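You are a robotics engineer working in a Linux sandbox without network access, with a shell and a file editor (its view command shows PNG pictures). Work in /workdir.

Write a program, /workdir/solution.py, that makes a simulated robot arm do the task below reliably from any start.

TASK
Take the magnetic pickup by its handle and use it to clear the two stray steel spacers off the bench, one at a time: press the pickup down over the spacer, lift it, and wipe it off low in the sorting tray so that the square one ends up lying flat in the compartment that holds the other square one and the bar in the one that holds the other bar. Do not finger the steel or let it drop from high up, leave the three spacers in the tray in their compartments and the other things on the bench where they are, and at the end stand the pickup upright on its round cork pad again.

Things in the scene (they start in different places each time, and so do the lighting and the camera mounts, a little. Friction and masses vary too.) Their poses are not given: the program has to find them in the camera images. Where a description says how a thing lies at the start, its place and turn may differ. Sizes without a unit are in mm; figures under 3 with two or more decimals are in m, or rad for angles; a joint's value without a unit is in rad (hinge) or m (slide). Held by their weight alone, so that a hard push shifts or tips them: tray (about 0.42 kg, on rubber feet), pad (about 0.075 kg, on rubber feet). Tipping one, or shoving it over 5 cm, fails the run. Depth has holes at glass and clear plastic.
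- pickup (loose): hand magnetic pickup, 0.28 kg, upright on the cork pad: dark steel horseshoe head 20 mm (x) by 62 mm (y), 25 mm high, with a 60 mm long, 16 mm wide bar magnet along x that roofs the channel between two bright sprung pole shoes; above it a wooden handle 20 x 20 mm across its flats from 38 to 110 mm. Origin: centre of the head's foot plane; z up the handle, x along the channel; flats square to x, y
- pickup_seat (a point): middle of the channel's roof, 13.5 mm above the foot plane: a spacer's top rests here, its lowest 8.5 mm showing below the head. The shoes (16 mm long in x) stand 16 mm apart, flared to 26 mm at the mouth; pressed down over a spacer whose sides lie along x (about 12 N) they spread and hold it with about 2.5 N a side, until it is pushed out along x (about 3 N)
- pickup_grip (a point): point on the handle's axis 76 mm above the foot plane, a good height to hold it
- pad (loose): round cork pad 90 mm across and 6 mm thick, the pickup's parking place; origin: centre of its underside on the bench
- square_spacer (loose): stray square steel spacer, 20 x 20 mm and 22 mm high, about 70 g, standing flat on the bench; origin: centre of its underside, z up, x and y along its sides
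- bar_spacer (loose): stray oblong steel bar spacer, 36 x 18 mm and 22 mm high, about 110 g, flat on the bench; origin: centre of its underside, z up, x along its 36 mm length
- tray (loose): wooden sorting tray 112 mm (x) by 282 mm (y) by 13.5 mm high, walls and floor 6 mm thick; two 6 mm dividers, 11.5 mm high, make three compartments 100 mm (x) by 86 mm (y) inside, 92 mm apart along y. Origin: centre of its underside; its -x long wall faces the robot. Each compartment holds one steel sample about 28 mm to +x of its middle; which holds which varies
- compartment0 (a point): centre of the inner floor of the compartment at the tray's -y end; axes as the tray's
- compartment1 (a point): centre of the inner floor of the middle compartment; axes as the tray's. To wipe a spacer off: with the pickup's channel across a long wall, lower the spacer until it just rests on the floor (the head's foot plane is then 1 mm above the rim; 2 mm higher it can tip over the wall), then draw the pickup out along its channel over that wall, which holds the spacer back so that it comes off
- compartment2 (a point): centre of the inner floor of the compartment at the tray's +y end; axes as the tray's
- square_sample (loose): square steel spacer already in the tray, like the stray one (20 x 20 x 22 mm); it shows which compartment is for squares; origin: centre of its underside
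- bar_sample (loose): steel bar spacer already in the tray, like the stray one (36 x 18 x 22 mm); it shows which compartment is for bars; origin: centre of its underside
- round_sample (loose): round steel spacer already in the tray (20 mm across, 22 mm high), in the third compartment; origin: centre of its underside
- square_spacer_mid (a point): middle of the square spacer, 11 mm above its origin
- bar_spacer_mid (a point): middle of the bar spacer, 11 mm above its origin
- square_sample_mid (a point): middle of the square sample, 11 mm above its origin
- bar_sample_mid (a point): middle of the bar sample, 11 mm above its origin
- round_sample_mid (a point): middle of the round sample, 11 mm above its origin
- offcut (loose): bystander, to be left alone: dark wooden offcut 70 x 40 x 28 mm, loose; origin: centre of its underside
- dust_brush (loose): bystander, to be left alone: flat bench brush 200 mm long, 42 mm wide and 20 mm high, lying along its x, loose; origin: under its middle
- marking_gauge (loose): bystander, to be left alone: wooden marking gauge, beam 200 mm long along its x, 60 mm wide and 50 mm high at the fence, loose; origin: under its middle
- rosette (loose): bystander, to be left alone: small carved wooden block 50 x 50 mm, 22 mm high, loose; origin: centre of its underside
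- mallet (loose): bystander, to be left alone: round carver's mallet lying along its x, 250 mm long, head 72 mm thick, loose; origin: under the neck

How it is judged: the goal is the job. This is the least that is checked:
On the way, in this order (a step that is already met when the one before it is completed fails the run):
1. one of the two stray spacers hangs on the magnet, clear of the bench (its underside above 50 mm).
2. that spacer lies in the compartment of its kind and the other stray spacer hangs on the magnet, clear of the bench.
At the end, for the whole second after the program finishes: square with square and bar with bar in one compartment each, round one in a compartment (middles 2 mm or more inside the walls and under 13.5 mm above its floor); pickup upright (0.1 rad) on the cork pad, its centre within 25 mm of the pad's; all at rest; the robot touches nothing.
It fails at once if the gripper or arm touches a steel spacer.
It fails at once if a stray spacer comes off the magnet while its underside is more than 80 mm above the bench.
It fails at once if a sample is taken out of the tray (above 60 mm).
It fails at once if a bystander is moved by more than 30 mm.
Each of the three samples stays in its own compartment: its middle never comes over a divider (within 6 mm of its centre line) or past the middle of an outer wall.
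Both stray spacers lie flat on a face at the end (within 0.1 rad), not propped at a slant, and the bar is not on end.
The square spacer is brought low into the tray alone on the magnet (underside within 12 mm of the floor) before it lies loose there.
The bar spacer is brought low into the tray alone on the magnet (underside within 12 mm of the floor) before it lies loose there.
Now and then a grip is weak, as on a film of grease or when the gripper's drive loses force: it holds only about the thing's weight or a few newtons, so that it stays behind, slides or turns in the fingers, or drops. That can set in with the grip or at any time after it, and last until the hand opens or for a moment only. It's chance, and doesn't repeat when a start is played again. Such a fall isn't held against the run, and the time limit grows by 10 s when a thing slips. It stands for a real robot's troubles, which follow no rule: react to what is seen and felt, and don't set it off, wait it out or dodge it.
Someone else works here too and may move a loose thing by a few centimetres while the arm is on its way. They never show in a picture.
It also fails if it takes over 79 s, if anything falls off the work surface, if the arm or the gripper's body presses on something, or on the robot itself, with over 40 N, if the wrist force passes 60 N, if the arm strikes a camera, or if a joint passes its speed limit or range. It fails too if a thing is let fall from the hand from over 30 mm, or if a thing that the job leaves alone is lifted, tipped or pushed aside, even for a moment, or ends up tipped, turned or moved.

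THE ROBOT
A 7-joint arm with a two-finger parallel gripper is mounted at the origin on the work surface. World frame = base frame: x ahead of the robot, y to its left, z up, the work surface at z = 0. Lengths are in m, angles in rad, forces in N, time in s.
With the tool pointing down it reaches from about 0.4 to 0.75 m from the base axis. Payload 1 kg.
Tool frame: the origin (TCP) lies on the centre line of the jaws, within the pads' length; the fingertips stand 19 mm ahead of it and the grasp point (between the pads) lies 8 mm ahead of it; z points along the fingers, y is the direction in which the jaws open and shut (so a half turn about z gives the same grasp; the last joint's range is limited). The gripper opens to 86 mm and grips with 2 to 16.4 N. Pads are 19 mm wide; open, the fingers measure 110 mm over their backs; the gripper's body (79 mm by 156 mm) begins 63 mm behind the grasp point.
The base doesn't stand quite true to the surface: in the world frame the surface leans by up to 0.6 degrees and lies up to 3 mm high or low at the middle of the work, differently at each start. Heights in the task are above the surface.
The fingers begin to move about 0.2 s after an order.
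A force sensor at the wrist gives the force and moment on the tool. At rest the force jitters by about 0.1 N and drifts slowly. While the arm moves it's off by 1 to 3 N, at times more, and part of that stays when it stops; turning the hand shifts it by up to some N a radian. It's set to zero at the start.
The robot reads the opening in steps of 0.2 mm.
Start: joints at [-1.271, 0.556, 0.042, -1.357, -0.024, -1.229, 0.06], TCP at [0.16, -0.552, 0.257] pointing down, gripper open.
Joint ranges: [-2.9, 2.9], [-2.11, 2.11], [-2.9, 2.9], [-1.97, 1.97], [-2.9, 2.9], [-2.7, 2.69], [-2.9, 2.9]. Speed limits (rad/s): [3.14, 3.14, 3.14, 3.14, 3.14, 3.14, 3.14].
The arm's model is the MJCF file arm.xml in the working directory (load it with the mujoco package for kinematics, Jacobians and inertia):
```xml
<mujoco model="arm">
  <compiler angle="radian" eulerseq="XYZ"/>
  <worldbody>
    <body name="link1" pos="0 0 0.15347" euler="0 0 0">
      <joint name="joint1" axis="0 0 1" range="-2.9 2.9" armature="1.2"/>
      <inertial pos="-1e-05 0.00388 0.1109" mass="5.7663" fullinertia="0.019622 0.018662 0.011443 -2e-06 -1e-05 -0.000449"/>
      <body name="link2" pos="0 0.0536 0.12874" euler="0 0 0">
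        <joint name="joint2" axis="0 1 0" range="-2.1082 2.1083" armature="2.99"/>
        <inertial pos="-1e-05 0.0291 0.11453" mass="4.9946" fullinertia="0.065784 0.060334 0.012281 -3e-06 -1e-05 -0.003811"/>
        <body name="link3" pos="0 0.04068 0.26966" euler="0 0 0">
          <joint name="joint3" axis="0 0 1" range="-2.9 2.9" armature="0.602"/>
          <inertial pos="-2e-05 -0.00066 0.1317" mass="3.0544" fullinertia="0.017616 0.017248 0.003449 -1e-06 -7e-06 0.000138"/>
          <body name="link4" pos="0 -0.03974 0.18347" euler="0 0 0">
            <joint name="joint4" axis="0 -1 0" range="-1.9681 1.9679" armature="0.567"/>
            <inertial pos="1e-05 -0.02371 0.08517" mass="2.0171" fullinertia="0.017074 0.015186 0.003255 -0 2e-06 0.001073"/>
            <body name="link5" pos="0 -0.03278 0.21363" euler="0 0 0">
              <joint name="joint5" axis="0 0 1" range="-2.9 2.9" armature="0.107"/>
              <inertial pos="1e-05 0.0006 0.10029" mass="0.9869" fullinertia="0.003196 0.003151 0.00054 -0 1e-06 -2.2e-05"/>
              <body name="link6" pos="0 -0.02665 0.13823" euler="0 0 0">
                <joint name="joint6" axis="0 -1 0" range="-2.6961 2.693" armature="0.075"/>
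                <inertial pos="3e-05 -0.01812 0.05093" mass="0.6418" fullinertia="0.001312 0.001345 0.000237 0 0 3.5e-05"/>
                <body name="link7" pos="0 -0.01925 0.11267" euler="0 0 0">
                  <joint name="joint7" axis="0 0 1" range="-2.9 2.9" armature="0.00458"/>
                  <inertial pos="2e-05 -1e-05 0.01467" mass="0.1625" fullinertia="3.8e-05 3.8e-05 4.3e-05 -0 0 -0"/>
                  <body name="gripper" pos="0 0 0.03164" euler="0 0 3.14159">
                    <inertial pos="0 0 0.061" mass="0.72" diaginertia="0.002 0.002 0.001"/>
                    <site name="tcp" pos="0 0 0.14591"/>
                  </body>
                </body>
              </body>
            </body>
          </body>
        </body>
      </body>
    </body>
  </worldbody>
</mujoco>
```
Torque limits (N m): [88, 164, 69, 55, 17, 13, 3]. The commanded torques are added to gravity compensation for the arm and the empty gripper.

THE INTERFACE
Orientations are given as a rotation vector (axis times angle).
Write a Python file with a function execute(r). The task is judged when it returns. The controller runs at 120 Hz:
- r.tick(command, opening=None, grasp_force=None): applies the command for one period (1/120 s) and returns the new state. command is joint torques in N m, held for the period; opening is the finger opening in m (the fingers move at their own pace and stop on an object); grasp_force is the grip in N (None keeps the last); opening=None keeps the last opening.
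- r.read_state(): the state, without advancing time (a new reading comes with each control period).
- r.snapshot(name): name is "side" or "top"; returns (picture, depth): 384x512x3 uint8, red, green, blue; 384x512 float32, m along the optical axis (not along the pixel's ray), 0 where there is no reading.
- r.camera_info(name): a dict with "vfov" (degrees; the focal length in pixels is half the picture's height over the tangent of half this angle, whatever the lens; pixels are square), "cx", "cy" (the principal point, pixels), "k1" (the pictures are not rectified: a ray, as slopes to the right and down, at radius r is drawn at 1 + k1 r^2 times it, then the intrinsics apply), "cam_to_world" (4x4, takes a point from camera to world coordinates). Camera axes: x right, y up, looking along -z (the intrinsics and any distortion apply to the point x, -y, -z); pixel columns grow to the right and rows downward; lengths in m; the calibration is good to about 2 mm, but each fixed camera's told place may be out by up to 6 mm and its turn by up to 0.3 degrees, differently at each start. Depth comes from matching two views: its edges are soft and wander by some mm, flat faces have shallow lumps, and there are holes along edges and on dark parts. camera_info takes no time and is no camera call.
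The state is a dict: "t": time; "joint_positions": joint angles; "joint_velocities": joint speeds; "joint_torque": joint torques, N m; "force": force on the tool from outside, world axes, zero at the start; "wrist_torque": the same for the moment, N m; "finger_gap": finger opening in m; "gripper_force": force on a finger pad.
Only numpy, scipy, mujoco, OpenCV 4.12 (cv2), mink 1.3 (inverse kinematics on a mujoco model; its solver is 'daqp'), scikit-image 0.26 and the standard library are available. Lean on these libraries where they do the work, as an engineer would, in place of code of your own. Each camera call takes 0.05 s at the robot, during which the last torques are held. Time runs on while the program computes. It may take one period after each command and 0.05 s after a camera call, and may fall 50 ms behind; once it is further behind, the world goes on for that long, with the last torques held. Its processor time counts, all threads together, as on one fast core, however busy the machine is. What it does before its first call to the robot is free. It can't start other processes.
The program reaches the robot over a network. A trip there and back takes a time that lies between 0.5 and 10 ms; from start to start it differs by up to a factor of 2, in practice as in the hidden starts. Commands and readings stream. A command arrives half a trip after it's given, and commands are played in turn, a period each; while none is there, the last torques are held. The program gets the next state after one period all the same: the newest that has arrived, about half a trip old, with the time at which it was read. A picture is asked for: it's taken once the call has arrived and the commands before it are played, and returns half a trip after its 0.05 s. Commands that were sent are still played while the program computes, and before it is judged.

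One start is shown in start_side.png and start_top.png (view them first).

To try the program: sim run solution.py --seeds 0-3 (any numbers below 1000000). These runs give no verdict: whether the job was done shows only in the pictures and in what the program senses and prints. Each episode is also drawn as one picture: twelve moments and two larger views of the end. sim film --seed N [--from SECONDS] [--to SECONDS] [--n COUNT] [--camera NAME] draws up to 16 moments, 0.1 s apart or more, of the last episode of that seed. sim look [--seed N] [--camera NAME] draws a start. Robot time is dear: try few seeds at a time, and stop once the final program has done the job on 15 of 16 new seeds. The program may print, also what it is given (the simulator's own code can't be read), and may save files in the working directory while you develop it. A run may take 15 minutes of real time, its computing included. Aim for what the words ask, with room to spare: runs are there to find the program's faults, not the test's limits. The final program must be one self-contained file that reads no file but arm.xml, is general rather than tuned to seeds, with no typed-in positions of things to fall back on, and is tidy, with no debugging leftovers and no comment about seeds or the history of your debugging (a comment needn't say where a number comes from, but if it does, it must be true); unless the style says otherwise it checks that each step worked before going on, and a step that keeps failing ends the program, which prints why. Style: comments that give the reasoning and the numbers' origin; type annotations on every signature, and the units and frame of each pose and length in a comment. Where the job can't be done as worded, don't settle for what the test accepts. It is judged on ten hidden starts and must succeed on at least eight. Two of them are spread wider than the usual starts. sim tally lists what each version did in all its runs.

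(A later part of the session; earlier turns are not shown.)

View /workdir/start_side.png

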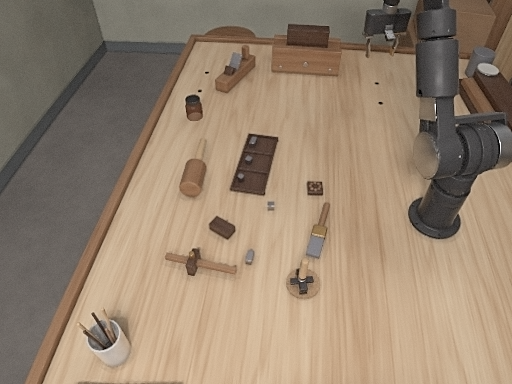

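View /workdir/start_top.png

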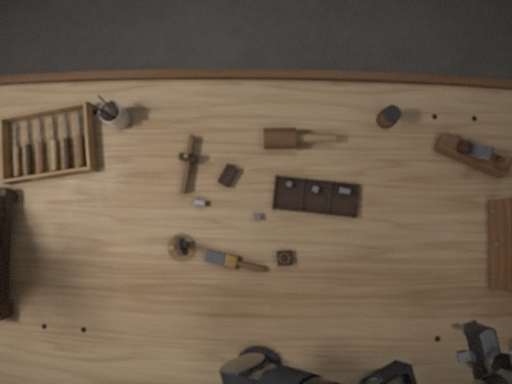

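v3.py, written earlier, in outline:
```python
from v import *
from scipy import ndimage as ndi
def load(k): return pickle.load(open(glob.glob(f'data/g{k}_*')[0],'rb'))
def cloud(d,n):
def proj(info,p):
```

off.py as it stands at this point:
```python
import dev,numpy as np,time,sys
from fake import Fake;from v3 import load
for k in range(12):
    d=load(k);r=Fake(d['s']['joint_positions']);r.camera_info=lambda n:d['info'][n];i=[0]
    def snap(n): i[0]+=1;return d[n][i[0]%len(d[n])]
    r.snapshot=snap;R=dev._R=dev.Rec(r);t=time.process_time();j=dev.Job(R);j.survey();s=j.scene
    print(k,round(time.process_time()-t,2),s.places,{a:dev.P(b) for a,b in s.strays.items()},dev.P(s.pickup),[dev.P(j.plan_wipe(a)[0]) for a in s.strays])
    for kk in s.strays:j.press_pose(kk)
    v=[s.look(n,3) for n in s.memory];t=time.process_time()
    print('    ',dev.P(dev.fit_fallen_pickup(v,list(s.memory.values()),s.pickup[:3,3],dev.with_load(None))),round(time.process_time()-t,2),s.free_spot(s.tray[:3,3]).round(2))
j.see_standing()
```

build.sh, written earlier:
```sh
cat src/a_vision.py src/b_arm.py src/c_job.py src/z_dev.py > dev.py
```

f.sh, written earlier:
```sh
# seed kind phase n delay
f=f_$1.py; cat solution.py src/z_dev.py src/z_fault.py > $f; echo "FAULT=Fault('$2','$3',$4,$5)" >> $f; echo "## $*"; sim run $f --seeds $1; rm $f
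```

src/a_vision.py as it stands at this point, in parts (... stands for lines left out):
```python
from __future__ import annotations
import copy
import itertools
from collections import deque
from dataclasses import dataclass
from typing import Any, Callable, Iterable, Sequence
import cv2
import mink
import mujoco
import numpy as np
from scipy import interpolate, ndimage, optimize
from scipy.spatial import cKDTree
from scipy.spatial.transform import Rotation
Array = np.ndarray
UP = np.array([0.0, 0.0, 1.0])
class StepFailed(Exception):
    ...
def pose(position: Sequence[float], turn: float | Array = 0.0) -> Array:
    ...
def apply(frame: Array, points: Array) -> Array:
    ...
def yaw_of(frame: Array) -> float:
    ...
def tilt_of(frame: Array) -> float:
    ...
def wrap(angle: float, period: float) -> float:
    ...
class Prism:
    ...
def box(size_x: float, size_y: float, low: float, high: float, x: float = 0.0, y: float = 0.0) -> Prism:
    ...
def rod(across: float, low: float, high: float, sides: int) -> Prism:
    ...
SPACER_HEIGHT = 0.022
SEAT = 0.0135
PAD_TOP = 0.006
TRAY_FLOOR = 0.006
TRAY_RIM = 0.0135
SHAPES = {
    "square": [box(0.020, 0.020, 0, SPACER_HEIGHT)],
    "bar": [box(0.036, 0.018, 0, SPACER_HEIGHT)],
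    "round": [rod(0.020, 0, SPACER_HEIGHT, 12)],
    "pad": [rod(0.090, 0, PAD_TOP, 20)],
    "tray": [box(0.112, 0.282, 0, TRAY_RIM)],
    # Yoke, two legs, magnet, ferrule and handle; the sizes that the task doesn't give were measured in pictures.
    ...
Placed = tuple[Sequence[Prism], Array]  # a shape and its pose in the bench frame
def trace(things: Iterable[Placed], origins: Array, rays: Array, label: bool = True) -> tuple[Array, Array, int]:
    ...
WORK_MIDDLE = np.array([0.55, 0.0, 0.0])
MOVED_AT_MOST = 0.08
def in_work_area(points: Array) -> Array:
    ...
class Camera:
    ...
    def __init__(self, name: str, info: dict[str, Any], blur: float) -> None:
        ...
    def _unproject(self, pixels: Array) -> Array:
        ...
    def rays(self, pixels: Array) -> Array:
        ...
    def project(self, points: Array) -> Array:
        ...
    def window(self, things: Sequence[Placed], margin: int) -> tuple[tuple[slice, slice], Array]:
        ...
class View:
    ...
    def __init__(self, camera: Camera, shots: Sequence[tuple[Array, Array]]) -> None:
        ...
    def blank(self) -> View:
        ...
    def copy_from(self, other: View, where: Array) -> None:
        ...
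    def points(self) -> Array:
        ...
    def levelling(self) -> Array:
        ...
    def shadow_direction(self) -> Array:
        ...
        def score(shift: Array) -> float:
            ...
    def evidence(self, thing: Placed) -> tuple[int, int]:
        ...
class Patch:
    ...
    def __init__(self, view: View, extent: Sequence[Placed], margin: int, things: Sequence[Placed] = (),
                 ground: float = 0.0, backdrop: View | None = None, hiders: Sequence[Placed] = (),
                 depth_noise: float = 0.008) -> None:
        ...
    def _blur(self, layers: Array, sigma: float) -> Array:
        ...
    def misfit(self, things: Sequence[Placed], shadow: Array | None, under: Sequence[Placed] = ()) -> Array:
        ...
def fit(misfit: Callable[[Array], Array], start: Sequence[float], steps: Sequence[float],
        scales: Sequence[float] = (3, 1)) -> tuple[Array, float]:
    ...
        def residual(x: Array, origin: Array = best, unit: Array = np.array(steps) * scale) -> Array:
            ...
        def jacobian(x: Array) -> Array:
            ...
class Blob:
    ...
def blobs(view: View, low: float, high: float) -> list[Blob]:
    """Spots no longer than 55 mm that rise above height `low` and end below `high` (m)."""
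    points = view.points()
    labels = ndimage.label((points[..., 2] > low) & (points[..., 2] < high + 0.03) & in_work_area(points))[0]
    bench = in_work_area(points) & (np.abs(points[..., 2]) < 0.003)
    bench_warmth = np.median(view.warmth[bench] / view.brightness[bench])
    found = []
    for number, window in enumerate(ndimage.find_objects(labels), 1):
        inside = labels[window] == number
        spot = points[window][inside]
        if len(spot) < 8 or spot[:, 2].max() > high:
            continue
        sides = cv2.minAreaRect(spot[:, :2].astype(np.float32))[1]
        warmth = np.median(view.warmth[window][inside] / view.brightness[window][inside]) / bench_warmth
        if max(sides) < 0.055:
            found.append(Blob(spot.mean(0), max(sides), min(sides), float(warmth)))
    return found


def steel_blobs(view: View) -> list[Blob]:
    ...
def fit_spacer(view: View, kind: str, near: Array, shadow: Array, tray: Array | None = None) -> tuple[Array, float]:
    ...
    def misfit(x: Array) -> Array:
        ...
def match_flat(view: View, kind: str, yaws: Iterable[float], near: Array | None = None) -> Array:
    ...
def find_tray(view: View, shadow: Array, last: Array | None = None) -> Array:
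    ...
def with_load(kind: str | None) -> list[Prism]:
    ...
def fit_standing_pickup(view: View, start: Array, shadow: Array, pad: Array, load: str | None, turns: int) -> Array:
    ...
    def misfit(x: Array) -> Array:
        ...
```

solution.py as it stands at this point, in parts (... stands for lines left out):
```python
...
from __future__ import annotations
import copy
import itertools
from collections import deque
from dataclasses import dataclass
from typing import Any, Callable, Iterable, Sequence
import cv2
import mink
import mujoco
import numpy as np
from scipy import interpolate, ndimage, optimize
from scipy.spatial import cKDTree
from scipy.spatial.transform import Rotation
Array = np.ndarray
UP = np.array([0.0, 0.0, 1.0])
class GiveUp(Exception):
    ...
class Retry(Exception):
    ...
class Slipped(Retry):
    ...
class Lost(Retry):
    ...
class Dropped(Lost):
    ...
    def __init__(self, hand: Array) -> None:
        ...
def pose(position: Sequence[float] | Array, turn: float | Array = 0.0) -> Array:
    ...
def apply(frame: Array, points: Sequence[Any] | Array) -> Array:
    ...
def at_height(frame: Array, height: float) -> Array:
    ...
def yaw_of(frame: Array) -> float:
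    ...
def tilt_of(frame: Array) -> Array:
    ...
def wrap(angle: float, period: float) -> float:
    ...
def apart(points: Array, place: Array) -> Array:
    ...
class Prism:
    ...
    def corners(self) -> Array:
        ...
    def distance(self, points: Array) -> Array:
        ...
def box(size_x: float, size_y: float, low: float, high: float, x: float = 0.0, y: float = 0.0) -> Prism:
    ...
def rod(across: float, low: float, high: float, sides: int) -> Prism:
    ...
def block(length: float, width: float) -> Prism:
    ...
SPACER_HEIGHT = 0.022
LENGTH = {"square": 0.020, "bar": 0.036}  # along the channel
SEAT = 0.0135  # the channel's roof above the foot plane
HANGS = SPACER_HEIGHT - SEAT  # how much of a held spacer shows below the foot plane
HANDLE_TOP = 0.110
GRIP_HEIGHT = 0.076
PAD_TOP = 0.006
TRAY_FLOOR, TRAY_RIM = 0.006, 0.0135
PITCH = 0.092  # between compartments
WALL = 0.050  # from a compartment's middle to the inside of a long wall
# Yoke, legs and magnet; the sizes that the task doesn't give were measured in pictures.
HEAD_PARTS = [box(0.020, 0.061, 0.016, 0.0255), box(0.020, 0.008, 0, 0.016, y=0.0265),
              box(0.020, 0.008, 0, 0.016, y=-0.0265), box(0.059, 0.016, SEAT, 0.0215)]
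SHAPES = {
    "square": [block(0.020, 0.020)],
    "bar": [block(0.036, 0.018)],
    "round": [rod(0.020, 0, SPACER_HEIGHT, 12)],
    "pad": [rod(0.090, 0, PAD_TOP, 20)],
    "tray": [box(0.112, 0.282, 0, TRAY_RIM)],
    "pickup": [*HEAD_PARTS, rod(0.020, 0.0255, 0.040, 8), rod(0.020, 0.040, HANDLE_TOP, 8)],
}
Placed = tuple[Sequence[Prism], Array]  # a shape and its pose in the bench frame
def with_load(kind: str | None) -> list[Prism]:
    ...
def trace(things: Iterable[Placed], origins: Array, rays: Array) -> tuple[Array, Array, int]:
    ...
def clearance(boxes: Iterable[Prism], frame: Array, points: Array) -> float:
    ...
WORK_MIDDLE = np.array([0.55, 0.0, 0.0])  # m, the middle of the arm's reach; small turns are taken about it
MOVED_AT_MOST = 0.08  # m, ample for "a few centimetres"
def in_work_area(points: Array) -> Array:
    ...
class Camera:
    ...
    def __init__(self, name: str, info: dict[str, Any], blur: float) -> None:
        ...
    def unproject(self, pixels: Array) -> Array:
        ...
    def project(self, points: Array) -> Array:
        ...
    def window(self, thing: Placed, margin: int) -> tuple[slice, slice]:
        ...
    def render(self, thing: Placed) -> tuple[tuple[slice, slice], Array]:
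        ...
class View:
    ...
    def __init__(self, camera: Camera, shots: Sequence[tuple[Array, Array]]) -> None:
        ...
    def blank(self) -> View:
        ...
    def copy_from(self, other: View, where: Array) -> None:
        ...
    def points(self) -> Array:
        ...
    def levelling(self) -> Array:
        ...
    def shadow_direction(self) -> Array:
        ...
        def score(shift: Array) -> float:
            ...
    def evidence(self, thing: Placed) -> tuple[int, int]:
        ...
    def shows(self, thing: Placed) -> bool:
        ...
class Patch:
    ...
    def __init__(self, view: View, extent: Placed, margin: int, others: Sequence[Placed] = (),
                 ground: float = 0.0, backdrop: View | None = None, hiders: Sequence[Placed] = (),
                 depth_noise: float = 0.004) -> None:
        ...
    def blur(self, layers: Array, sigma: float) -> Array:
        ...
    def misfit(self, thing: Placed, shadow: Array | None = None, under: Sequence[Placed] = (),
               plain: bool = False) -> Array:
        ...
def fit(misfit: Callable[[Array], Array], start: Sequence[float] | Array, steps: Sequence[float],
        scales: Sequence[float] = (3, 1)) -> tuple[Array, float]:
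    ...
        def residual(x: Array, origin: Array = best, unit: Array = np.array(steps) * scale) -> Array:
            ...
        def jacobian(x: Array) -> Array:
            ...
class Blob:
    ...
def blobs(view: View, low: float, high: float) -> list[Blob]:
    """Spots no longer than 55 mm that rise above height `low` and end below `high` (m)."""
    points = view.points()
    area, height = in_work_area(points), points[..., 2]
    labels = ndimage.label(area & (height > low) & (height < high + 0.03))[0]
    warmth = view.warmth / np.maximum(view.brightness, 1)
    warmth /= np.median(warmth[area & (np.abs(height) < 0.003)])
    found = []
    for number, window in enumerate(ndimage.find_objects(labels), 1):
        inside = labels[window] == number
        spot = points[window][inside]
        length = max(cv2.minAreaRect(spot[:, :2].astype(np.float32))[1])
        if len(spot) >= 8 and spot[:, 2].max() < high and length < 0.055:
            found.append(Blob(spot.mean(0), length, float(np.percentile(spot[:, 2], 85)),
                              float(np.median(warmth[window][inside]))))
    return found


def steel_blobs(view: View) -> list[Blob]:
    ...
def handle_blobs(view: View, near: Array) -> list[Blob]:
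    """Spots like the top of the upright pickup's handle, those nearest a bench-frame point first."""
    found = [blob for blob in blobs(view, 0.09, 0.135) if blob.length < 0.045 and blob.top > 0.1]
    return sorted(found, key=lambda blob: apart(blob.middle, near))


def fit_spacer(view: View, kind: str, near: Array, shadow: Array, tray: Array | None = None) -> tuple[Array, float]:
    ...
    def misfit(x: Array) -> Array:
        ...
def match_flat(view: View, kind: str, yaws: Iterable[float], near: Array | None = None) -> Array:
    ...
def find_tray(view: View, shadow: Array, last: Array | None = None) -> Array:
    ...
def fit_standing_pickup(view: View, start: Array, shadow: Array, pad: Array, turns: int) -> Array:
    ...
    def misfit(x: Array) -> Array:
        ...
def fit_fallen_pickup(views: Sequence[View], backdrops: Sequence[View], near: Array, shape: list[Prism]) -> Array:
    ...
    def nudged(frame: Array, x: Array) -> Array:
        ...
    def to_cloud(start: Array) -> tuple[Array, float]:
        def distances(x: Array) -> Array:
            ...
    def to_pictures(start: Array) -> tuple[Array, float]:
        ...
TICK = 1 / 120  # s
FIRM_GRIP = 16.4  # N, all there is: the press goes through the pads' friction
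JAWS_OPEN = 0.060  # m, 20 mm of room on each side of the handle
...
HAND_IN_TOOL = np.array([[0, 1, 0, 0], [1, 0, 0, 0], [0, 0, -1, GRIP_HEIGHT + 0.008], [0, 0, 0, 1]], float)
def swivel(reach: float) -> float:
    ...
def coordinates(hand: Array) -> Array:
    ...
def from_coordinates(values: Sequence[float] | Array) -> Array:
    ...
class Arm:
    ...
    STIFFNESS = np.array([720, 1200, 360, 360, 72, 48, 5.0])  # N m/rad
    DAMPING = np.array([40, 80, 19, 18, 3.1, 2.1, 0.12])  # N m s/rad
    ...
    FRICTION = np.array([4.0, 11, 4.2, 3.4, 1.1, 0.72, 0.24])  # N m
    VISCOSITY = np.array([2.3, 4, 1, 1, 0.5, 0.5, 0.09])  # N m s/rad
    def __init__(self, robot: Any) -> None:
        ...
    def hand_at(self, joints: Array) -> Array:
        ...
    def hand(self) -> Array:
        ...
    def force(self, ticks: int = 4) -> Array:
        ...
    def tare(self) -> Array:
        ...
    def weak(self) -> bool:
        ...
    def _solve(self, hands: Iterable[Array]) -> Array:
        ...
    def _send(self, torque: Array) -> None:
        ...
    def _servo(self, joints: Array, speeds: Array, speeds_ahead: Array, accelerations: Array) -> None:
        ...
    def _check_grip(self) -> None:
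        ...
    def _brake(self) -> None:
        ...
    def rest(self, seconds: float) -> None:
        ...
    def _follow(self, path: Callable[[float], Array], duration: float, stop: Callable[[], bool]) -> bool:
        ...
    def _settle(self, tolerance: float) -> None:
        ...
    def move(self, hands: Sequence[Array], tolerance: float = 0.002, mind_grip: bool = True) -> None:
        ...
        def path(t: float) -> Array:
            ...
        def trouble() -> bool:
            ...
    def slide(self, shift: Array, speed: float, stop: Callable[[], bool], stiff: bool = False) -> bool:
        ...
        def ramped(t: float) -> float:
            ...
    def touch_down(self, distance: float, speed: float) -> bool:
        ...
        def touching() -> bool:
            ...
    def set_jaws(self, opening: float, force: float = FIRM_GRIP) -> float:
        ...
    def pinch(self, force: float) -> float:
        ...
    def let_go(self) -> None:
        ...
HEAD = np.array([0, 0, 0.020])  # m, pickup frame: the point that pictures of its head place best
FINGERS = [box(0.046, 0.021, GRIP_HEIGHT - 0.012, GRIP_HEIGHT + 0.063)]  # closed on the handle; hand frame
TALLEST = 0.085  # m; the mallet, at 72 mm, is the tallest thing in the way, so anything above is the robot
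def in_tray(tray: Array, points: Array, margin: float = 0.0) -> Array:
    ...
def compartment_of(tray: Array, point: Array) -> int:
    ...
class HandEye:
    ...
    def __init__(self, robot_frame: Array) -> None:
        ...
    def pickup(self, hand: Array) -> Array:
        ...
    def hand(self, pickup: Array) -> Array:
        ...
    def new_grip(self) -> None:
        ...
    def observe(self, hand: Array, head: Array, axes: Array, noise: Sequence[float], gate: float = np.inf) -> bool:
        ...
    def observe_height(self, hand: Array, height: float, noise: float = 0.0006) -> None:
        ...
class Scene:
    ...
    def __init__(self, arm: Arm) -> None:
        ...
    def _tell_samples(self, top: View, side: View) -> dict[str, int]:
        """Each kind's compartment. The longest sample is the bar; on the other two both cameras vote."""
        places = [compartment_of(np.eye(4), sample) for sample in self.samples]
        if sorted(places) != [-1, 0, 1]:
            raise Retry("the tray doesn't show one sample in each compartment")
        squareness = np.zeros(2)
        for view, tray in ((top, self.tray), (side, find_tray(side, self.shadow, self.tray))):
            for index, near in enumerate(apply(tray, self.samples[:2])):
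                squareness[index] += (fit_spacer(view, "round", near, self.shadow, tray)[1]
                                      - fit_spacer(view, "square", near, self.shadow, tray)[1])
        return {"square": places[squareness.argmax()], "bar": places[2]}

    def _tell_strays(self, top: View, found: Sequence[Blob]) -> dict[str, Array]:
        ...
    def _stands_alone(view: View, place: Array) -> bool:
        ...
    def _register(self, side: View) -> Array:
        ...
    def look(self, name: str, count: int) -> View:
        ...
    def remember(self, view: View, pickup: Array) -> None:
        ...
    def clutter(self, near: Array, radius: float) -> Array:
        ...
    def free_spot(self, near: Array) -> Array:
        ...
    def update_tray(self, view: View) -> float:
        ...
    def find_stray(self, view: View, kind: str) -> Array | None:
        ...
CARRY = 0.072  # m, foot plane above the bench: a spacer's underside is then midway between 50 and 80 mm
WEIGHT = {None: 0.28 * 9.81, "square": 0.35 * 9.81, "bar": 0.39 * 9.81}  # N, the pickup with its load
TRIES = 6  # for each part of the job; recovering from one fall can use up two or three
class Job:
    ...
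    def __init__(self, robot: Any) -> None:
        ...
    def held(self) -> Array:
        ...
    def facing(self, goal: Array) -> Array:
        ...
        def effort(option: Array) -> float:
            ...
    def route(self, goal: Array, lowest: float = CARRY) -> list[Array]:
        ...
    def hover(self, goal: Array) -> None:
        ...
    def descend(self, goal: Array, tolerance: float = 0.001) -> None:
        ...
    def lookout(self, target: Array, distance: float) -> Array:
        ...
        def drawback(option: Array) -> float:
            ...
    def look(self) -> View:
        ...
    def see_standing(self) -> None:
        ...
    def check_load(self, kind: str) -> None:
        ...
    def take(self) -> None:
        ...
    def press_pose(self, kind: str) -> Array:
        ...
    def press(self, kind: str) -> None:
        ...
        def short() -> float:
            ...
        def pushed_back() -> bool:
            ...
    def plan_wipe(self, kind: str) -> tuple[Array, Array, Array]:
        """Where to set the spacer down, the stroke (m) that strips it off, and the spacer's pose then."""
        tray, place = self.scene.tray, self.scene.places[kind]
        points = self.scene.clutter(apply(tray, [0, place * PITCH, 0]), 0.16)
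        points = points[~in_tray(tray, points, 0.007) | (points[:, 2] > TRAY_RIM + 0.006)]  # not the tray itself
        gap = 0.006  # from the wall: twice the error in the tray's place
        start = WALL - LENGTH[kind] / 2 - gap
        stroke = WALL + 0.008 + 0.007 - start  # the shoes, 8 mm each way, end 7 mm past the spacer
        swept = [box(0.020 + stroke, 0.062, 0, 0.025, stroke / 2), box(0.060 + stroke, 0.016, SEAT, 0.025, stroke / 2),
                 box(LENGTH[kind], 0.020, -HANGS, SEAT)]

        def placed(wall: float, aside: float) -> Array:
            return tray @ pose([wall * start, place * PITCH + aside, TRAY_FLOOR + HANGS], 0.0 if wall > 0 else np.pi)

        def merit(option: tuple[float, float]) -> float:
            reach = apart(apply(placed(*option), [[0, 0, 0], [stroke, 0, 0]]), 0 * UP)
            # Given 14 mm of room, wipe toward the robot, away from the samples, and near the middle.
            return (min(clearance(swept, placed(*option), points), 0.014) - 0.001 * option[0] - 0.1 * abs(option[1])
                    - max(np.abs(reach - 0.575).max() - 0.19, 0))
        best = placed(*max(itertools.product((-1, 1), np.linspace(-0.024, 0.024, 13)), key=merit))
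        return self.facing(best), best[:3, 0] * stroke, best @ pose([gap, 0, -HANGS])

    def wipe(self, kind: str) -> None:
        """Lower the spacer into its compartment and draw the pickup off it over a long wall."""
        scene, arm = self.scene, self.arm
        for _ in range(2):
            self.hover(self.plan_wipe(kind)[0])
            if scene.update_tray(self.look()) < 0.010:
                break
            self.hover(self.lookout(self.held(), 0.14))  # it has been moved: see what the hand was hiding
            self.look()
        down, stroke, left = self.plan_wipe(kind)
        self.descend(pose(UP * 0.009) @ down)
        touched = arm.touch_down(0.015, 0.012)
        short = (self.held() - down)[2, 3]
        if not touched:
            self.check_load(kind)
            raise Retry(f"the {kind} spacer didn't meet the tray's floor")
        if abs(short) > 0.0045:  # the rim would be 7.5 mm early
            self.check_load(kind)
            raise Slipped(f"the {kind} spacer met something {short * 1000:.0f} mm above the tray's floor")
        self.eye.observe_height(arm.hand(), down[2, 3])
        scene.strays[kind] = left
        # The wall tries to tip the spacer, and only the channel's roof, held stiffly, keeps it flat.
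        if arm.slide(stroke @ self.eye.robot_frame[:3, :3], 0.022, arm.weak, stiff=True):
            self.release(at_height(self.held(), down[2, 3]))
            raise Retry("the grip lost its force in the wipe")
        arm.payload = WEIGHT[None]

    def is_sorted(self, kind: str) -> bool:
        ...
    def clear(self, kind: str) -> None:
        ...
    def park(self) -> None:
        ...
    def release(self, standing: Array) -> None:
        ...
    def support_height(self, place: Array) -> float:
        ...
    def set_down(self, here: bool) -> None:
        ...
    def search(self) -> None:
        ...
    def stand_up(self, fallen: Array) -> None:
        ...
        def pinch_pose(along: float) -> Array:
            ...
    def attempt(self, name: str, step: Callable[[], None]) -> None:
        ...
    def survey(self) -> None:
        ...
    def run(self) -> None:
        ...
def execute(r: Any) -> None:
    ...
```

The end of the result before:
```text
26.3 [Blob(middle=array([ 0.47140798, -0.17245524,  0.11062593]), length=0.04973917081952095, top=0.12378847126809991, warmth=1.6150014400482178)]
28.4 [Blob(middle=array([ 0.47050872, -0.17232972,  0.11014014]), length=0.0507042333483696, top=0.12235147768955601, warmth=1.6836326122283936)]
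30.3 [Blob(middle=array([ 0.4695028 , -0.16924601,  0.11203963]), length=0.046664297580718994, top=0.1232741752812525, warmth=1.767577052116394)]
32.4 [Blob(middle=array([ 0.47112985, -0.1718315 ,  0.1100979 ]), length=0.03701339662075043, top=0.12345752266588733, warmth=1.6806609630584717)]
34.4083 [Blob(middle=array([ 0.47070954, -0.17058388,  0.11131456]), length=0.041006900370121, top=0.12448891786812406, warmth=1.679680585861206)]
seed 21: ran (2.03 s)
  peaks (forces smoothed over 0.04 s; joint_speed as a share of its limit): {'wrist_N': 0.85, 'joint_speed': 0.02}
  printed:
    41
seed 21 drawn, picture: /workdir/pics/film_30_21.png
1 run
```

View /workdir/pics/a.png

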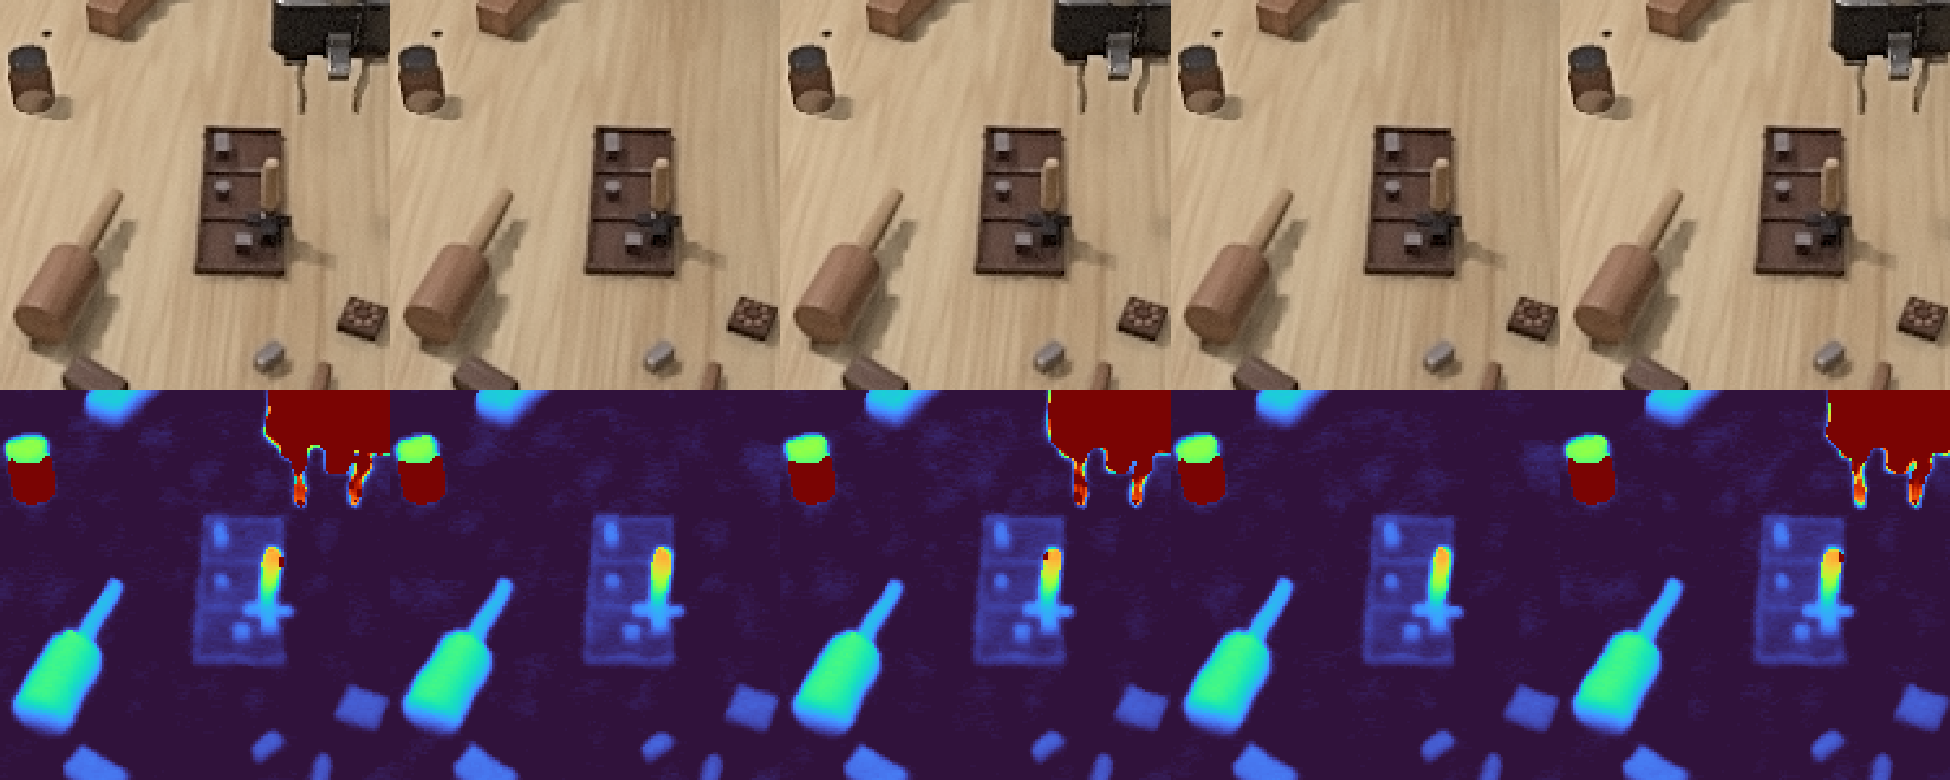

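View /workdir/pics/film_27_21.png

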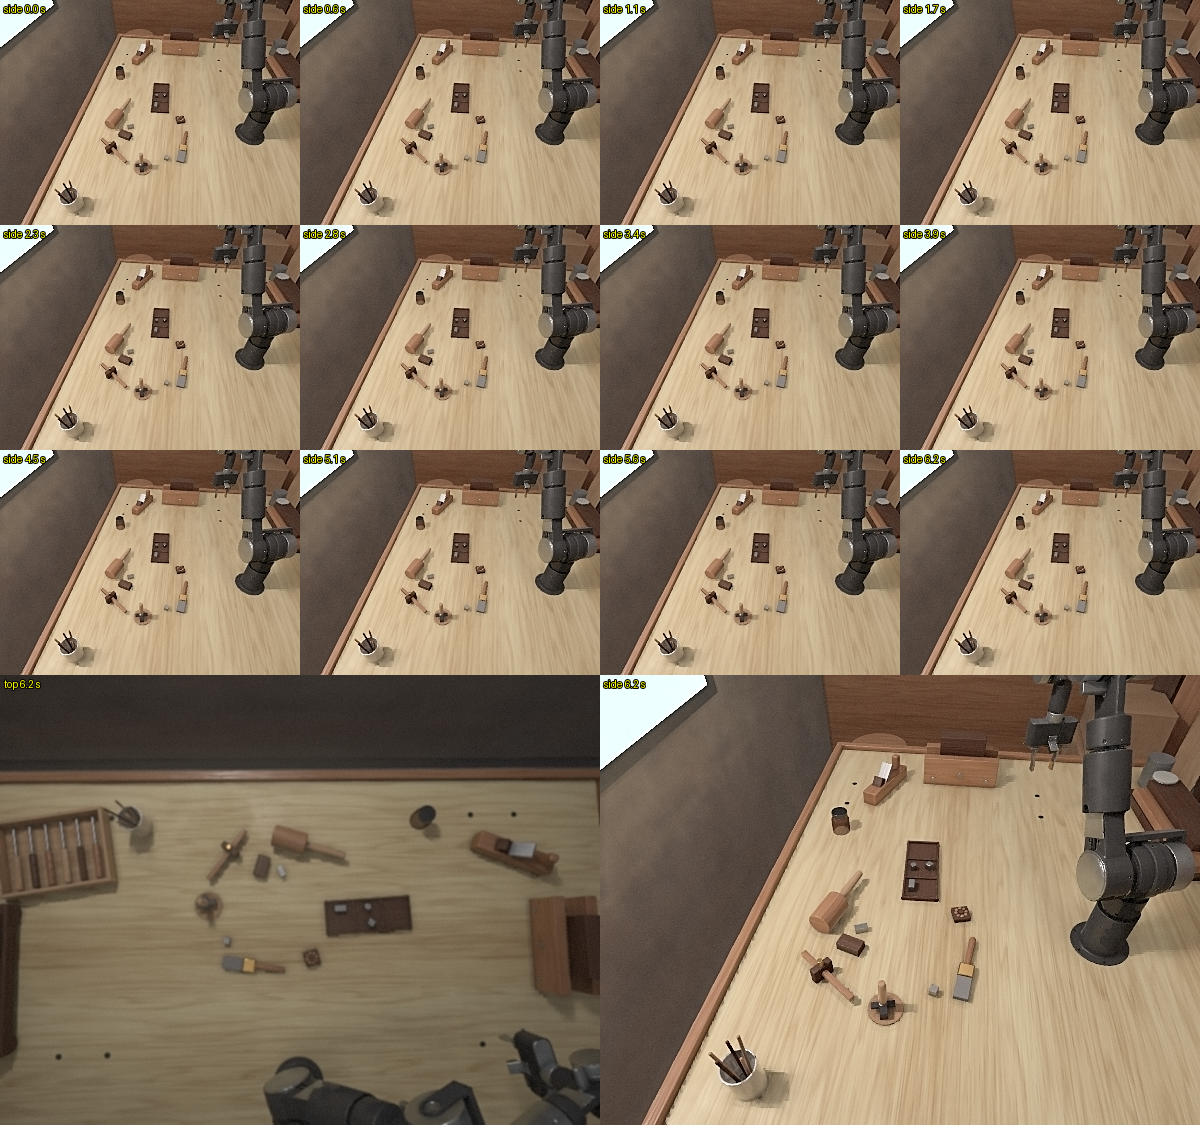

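```bash
cd /workdir; mv data/g41_* data/g12_0.pkl; python - <<'E'
from v3 import *
d=load(12);P,h,c,im=cloud(d,'top');P2,h2,c2,im2=cloud(d,'side')
a=cv2.resize((im[175:235,265:365,::-1]*1.8).clip(0,255).astype(np.uint8),None,fx=10,fy=10,interpolation=cv2.INTER_CUBIC)
b=cv2.resize(cv2.applyColorMap(((h[175:235,265:365]+.003)*7000).clip(0,255).astype(np.uint8),cv2.COLORMAP_TURBO),None,fx=10,fy=10,interpolation=0)
c=cv2.resize((im2[130:200,250:300,::-1]*1.3).clip(0,255).astype(np.uint8),(857,1200),interpolation=cv2.INTER_CUBIC)
cv2.imwrite('pics/a.png',np.hstack([np.vstack([a,b]),c]))
E
```

View /workdir/pics/a.png

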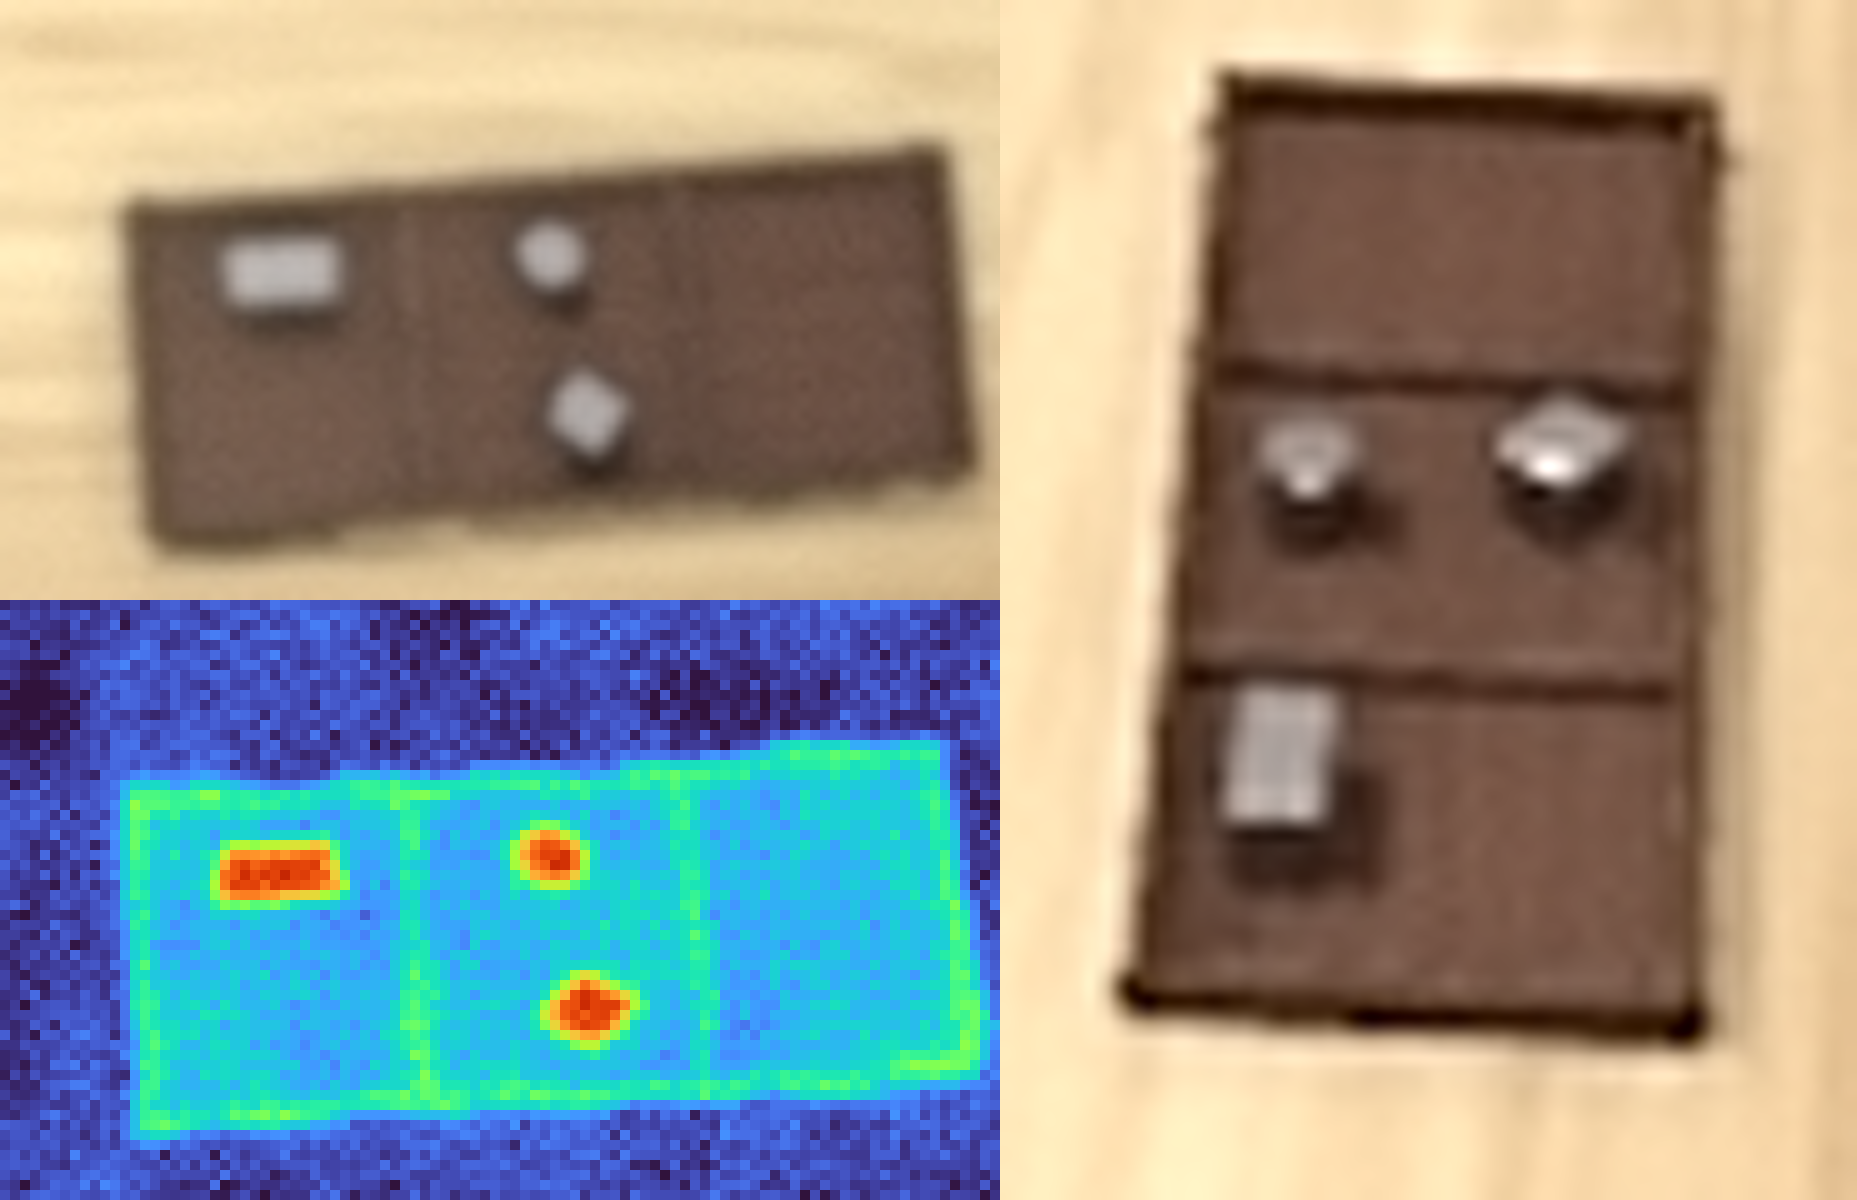

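```bash
cd /workdir; python - <<'E'
s=open('solution.py').read()
def rep(a,b):
    global s
    assert s.count(a)==1,(s.count(a),a);s=s.replace(a,b)
rep('''WALL = 0.050  # from a compartment's middle to the inside of a long wall
''','''COMPARTMENT = np.array([0.100, 0.086])  # inside, along the tray's x and y
''')
rep('''        if sorted(places) != [-1, 0, 1]:
            raise Retry("the tray doesn't show one sample in each compartment")
''','''        if len(places) != 3:
            raise Retry(f"the tray shows {len(places)} samples, not 3")
        if len(set(places)) < 3:
            print("Two samples share a compartment; each spacer still goes to where its sample lies.")
''')
rep('''        length = max(cv2.minAreaRect(spot[:, :2].astype(np.float32))[1])
        if len(spot) >= 8 and spot[:, 2].max() < high and length < 0.055:
            found.append(Blob(spot.mean(0), length, float(np.percentile(spot[:, 2], 85)),
                              float(np.median(warmth[window][inside]))))
''','''        if len(spot) < 8 or spot[:, 2].max() > high:
            continue
        top = float(np.percentile(spot[:, 2], 85))
        crown = spot[spot[:, 2] > top - 0.012]  # lower down, soft edges smear a tall thing along the rays
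        length = max(cv2.minAreaRect(crown[:, :2].astype(np.float32))[1])
        if length < 0.055:
            found.append(Blob(spot.mean(0), length, top, float(np.median(warmth[window][inside]))))
''')
rep("if blob.length < 0.045 and blob.top > 0.1]","if blob.top > 0.1]")
a=s.index("        gap = 0.006  # from the wall");b=s.index("    def wipe(")
s=s[:a]+'''        gap = 0.006  # m from the wall: twice the error in the tray's place
        stroke = gap + LENGTH[kind] / 2 + 0.008 + 0.007  # the shoes, 8 mm each way, end 7 mm past the spacer
        swept = [box(0.020 + stroke, 0.062, 0, 0.025, stroke / 2), box(0.060 + stroke, 0.016, SEAT, 0.025, stroke / 2),
                 box(LENGTH[kind], 0.020, -HANGS, SEAT)]
        options = []
        # The long wall nearer the robot is best, being furthest from the samples. The others serve when a
        # sample is in the way, and a divider only as a last resort, as it is 2 mm lower.
        for quarter, handicap in ((2, 0.0), (0, 0.002), (1, 0.003 if place == 1 else 0.008),
                                  (3, 0.003 if place == -1 else 0.008)):
            ahead, beside = np.roll(COMPARTMENT, quarter) / 2
            for aside in np.linspace(-1, 1, 15) * (beside - 0.010 - gap):
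                down = (tray @ pose([0, place * PITCH, TRAY_FLOOR + HANGS], quarter * np.pi / 2)
                        @ pose([ahead - gap - LENGTH[kind] / 2, aside, 0]))
                reach = apart(apply(down, [[0, 0, 0], [stroke, 0, 0]]), 0 * UP)
                room = min(clearance(swept, down, points), 0.014)  # more than this is no better
                too_far = max(np.abs(reach - 0.575).max() - 0.19, 0)
                options.append((room - handicap - 0.08 * abs(aside) - 10 * too_far, down))
        best = max(options, key=lambda option: option[0])[1]
        return self.facing(best), best[:3, 0] * stroke, best @ pose([gap, 0, -HANGS])

'''+s[b:]
rep("draw the pickup off it over a long wall.","draw the pickup off it over a wall.")
open('solution.py','w').write(s)
E
sh build.sh; sed -i 's/range(12)/range(13)/' off.py; OMP_NUM_THREADS=1 python off.py | grep -v '^     ' | cut -c1-40,150-; sim run dev.py --seeds 21; sh f.sh 24 drop wipe 1 0.4; sh f.sh 25 drop wipe 2 0.5
```

```text
0 2.1 {'square': -1, 'bar': 1} {'square'5 y-173 t0)', '(452.7 -170.3 14.5 y-173 t0)']
1 2.13 {'square': -1, 'bar': 1} {'square.5 y175 t0)', '(530.2 -178.3 14.5 y175 t0)']
2 2.15 {'square': 0, 'bar': -1} {'square.5 y-178 t0)', '(545.4 -326.6 14.5 y-178 t0)']
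3 2.1 {'square': -1, 'bar': 1} {'square'.5 y170 t0)', '(599.1 -149.1 14.5 y170 t0)']
4 1.96 {'square': 0, 'bar': 1} {'square' y-178 t0)', '(494.5 -75.9 14.5 y-178 t0)']
5 2.27 {'square': 0, 'bar': -1} {'square y171 t0)', '(417.6 -240.0 14.5 y171 t0)']
6 2.37 {'square': 1, 'bar': 0} {'square' y-166 t0)', '(528.0 -196.7 14.5 y-166 t0)']
7 2.23 {'square': 1, 'bar': -1} {'square14.5 y176 t0)', '(472.0 -374.0 14.5 y176 t0)']
8 2.18 {'square': -1, 'bar': 0} {'square5 y-175 t0)', '(542.5 -255.5 14.5 y-175 t0)']
9 2.1 {'square': -1, 'bar': 1} {'square'4.5 y-171 t0)', '(483.1 -255.8 14.5 y-171 t0)']
10 2.02 {'square': 1, 'bar': -1} {'squar14.5 y-180 t0)', '(473.5 -342.1 14.5 y-180 t0)']
11 2.04 {'square': -1, 'bar': 0} {'squar5 y172 t0)', '(440.7 -212.4 14.5 y172 t0)']
Two samples share a compartment; each sp
12 2.29 {'square': 0, 'bar': 1} {'square5 y-87 t0)', '(488.9 -150.0 14.5 y-177 t0)']
3.0   standing (567.4 282.4 6.0 y15 t0) 
seed 21: ran (45.06 s, 3.89 s of it while the program computed)
  peaks (forces smoothed over 0.04 s; joint_speed as a share of its limit): {'wrist_N': 17.12, 'joint_speed': 0.64}
  printed:
    Two samples share a compartment; each spacer still goes to where its sample lies.
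    5.2   standing (567.3 282.5 6.0 y15 t0) d 0.2 pad 3.8
    10.4   find square (39, 2) (447.9 220.2 0.0 y74 t0) d 0.1 0
    14.6 s, clearing the square spacer: the camera's view is blocked
    21.2   wiped square rise 1.5 M 1.68 [0.    0.033]
    22.9   find square (20, 0) (517.9 -209.0 6.0 y93 t0) d 0.0 0
    22.9    obs y-165[-0.0,-0.0] y164[-0.9,-0.4,1.2] [-0.0] y164[-1.8,-0.1,0.5] y-87[1.4,1.7,-2.1] [-1.0] y-136[-1.6,-0.1,0.6] [-0.1  1.4 -0.4]
    24.9   find bar (38, 11) (669.1 41.3 0.0 y22 t0) d 0.2 2
    29.7   find bar (0, 49) None 
    35.4   wiped bar rise 0.5 M 0.83 [-0.032  0.092]
    36.9   find bar (49, 0) (482.7 -151.7 6.0 y-177 t0) d 0.0 0
    36.9    obs y-160[1.9,1.0,-0.8] [0.5] y-159[0.6,0.6,-0.6] y-177[0.7,-1.7,0.1] [-0.6] y-177[-2.0,0.0,-0.0] [-0.2  2.  -0.7]
    43.7   standing (559.0 282.1 6.0 y-175 t0) d 1.1 pad 4.7
    Done: both spacers are in their compartments and the pickup stands on its pad.
    43.8    obs y-177[-0.2,0.6,2.1] [0. 0. 0.]
    43.8 key 43636
seed 21 drawn, picture: /workdir/pics/film_31_21.png
1 run
## 24 drop wipe 1 0.4
seed 24: ran (59.74 s, 4.98 s of it while the program computed)
  peaks (forces smoothed over 0.04 s; joint_speed as a share of its limit): {'wrist_N': 17.35, 'joint_speed': 0.64}; upsets: ['square_spacer was moved 35 mm at 3.9 s']
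  printed:
    5.3   standing (595.4 382.7 6.0 y-6 t0) d 0.2 pad 3.5
    11.1   find square (0, 38) (509.1 82.8 0.0 y47 t0) d 35.9 -2
    13.2   find square (34, 3) (509.2 82.8 0.0 y46 t0) d 0.1 -1
    17.8   find square (0, 37) None 
    18.2 FAULT drop (523.3 14.6 71.5 y-142 t0)
    18.6 s, clearing the square spacer: the grip lost its force
    18.8 s, clearing the square spacer: the pickup left the fingers
    21.5   searched (558.3 -69.9 8.5 y25 t0)
    23.6   standing (558.3 -69.4 8.5 y24 t0) d 0.6 pad 452.0
    28.8   find square (0, 37) None 
    34.6   wiped square rise 1.6 M 1.18 [0.04  0.065]
    36.2   find square (18, 5) (586.0 -277.6 6.0 y2 t0) d 0.0 0
    36.2    obs y174[-0.2,-0.3] y145[-1.9,-1.0,-1.8] y-137[-2.3,0.2,-0.5] [1.3] y-137[1.0,-0.8,-1.3] y-156[-0.2,-0.1] y-156[-0.2,0.0,-0.9] y-178[-1.6,0.6,-0.3] [-0.1] y-178[5.0,-0.3,-0.1] [-0.1 -0.6 -0.5]
    37.9   find bar (43, 7) (610.4 -83.7 0.0 y41 t0) d 0.3 1
    42.6   find bar (0, 49) None 
    48.6   wiped bar rise 0.1 M 0.71 [-0.032  0.   ]
    50.0   find bar (37, 1) (515.7 -344.3 6.0 y-178 t0) d 0.0 0
    50.0    obs y-140[-1.9,-0.0,0.2] [0.7] y-140[-1.8,-0.0,-0.1] y-178[1.3,0.9,0.4] [-0.4] y-179[-2.0,-0.7,0.2] [-0.2 -0.8 -0.1]
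    58.4   standing (592.0 380.9 6.0 y-178 t0) d 0.5 pad 0.5
    Done: both spacers are in their compartments and the pickup stands on its pad.
    58.4    obs y-179[-2.3,-2.0,0.5] [0. 0. 0.]
    58.4 key 59462
seed 24 drawn, picture: /workdir/pics/film_32_24.png
1 run
## 25 drop wipe 2 0.5
seed 25: ran (89.55 s, 6.33 s of it while the program computed)
  peaks (forces smoothed over 0.04 s; joint_speed as a share of its limit): {'wrist_N': 16.82, 'joint_speed': 0.64}
  printed:
    5.2   standing (392.9 414.8 6.0 y32 t0) d 0.2 pad 7.2
    12.0   find bar (72, 3) (611.8 240.0 0.0 y139 t0) d 0.1 -1
    16.8   find bar (0, 75) None 
    19.3   tray moved 4.1 (506.7 -363.7 0.0 y-12 t0)
    23.5   wiped bar rise 0.1 M 0.71 [-0.032  0.092]
    24.9   find bar (43, 3) (493.7 -266.0 6.0 y169 t0) d 0.0 0
    24.9    obs y-148[-0.1,-0.1] y-25[-1.1,-0.1,-5.9] [0.7] y-25[-0.7,-0.4,-0.7] y-11[-2.7,-0.5,-2.5] [0.7] y-11[-2.4,0.9,-0.6] [-0.   4.6 -0.4]
    28.1   find square (28, 2) (449.0 -77.2 0.0 y36 t0) d 0.3 1
    32.5   find square (0, 29) None 
    33.0 FAULT drop (415.6 -131.1 71.7 y-139 t0)
    33.4 s, clearing the square spacer: the grip lost its force
    33.6 s, clearing the square spacer: the pickup left the fingers
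    36.4   stand_up (435.6 -140.4 11.7 y40 t48)
    46.4   set down {'here': np.False_} (488.3 -136.7 8.5 y-49 t0) (489.8 -136.8 6.2 y-49 t0)
    46.4   searched (488.3 -136.7 8.5 y-49 t0)
    47.7   standing (490.3 -136.5 8.5 y-48 t0) d 1.9 pad 562.3
    52.6   find square (0, 29) None 
    58.7   wiped square rise 1.5 M 2.55 [-0.04  -0.065]
    60.3   find square (2, 18) (391.9 -403.5 0.0 y48 t0) d 64.3 -30
    60.3 s, clearing the square spacer: the square spacer didn't stay in its compartment
    63.2   find square (11, 8) None 
    65.5   find square (10, 9) None 
    66.4   find square (12, 7) (393.0 -402.5 0.0 y52 t0) d 1.5 4
    71.9   find square (0, 19) None 
    78.2   wiped square rise 1.6 M 2.34 [-0.04  -0.119]
    79.8   tray moved 7.2 (503.1 -361.9 0.0 y-13 t0)
    79.8   find square (5, 15) (449.0 -468.4 6.0 y-7 t0) d 11.4 6
    79.8    obs y-145[0.1,-0.4,-2.4] [1.4] y-144[2.0,-0.3,-0.9] y-48[-0.3,-0.3] y-42[0.1,0.3,-0.3] y-11[1.6,-2.4,0.9] [-0.7] y-11[0.5,0.2,-4.4] y-144[-1.3,-1.8,-2.0] y-42[3.0,2.4,-3.0] y-42[3.7,1.4,-2.2] [3.3] y-144[-2.3,-0.9,-0.3] y-11[-0.1,-1.4,-0.0] [-0.5] y-11[-0.1,-1.0,-4.1] [ 0.4  1.1 -1.1]
    88.1   standing (398.7 414.7 6.0 y-9 t0) d 3.6 pad 3.6
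    Done: both spacers are in their compartments and the pickup stands on its pad.
    88.2    obs y-11[3.8,2.4,1.4] [0. 0. 0.]
    88.2 key 86643
seed 25 drawn, picture: /workdir/pics/film_33_25.png
1 run
```

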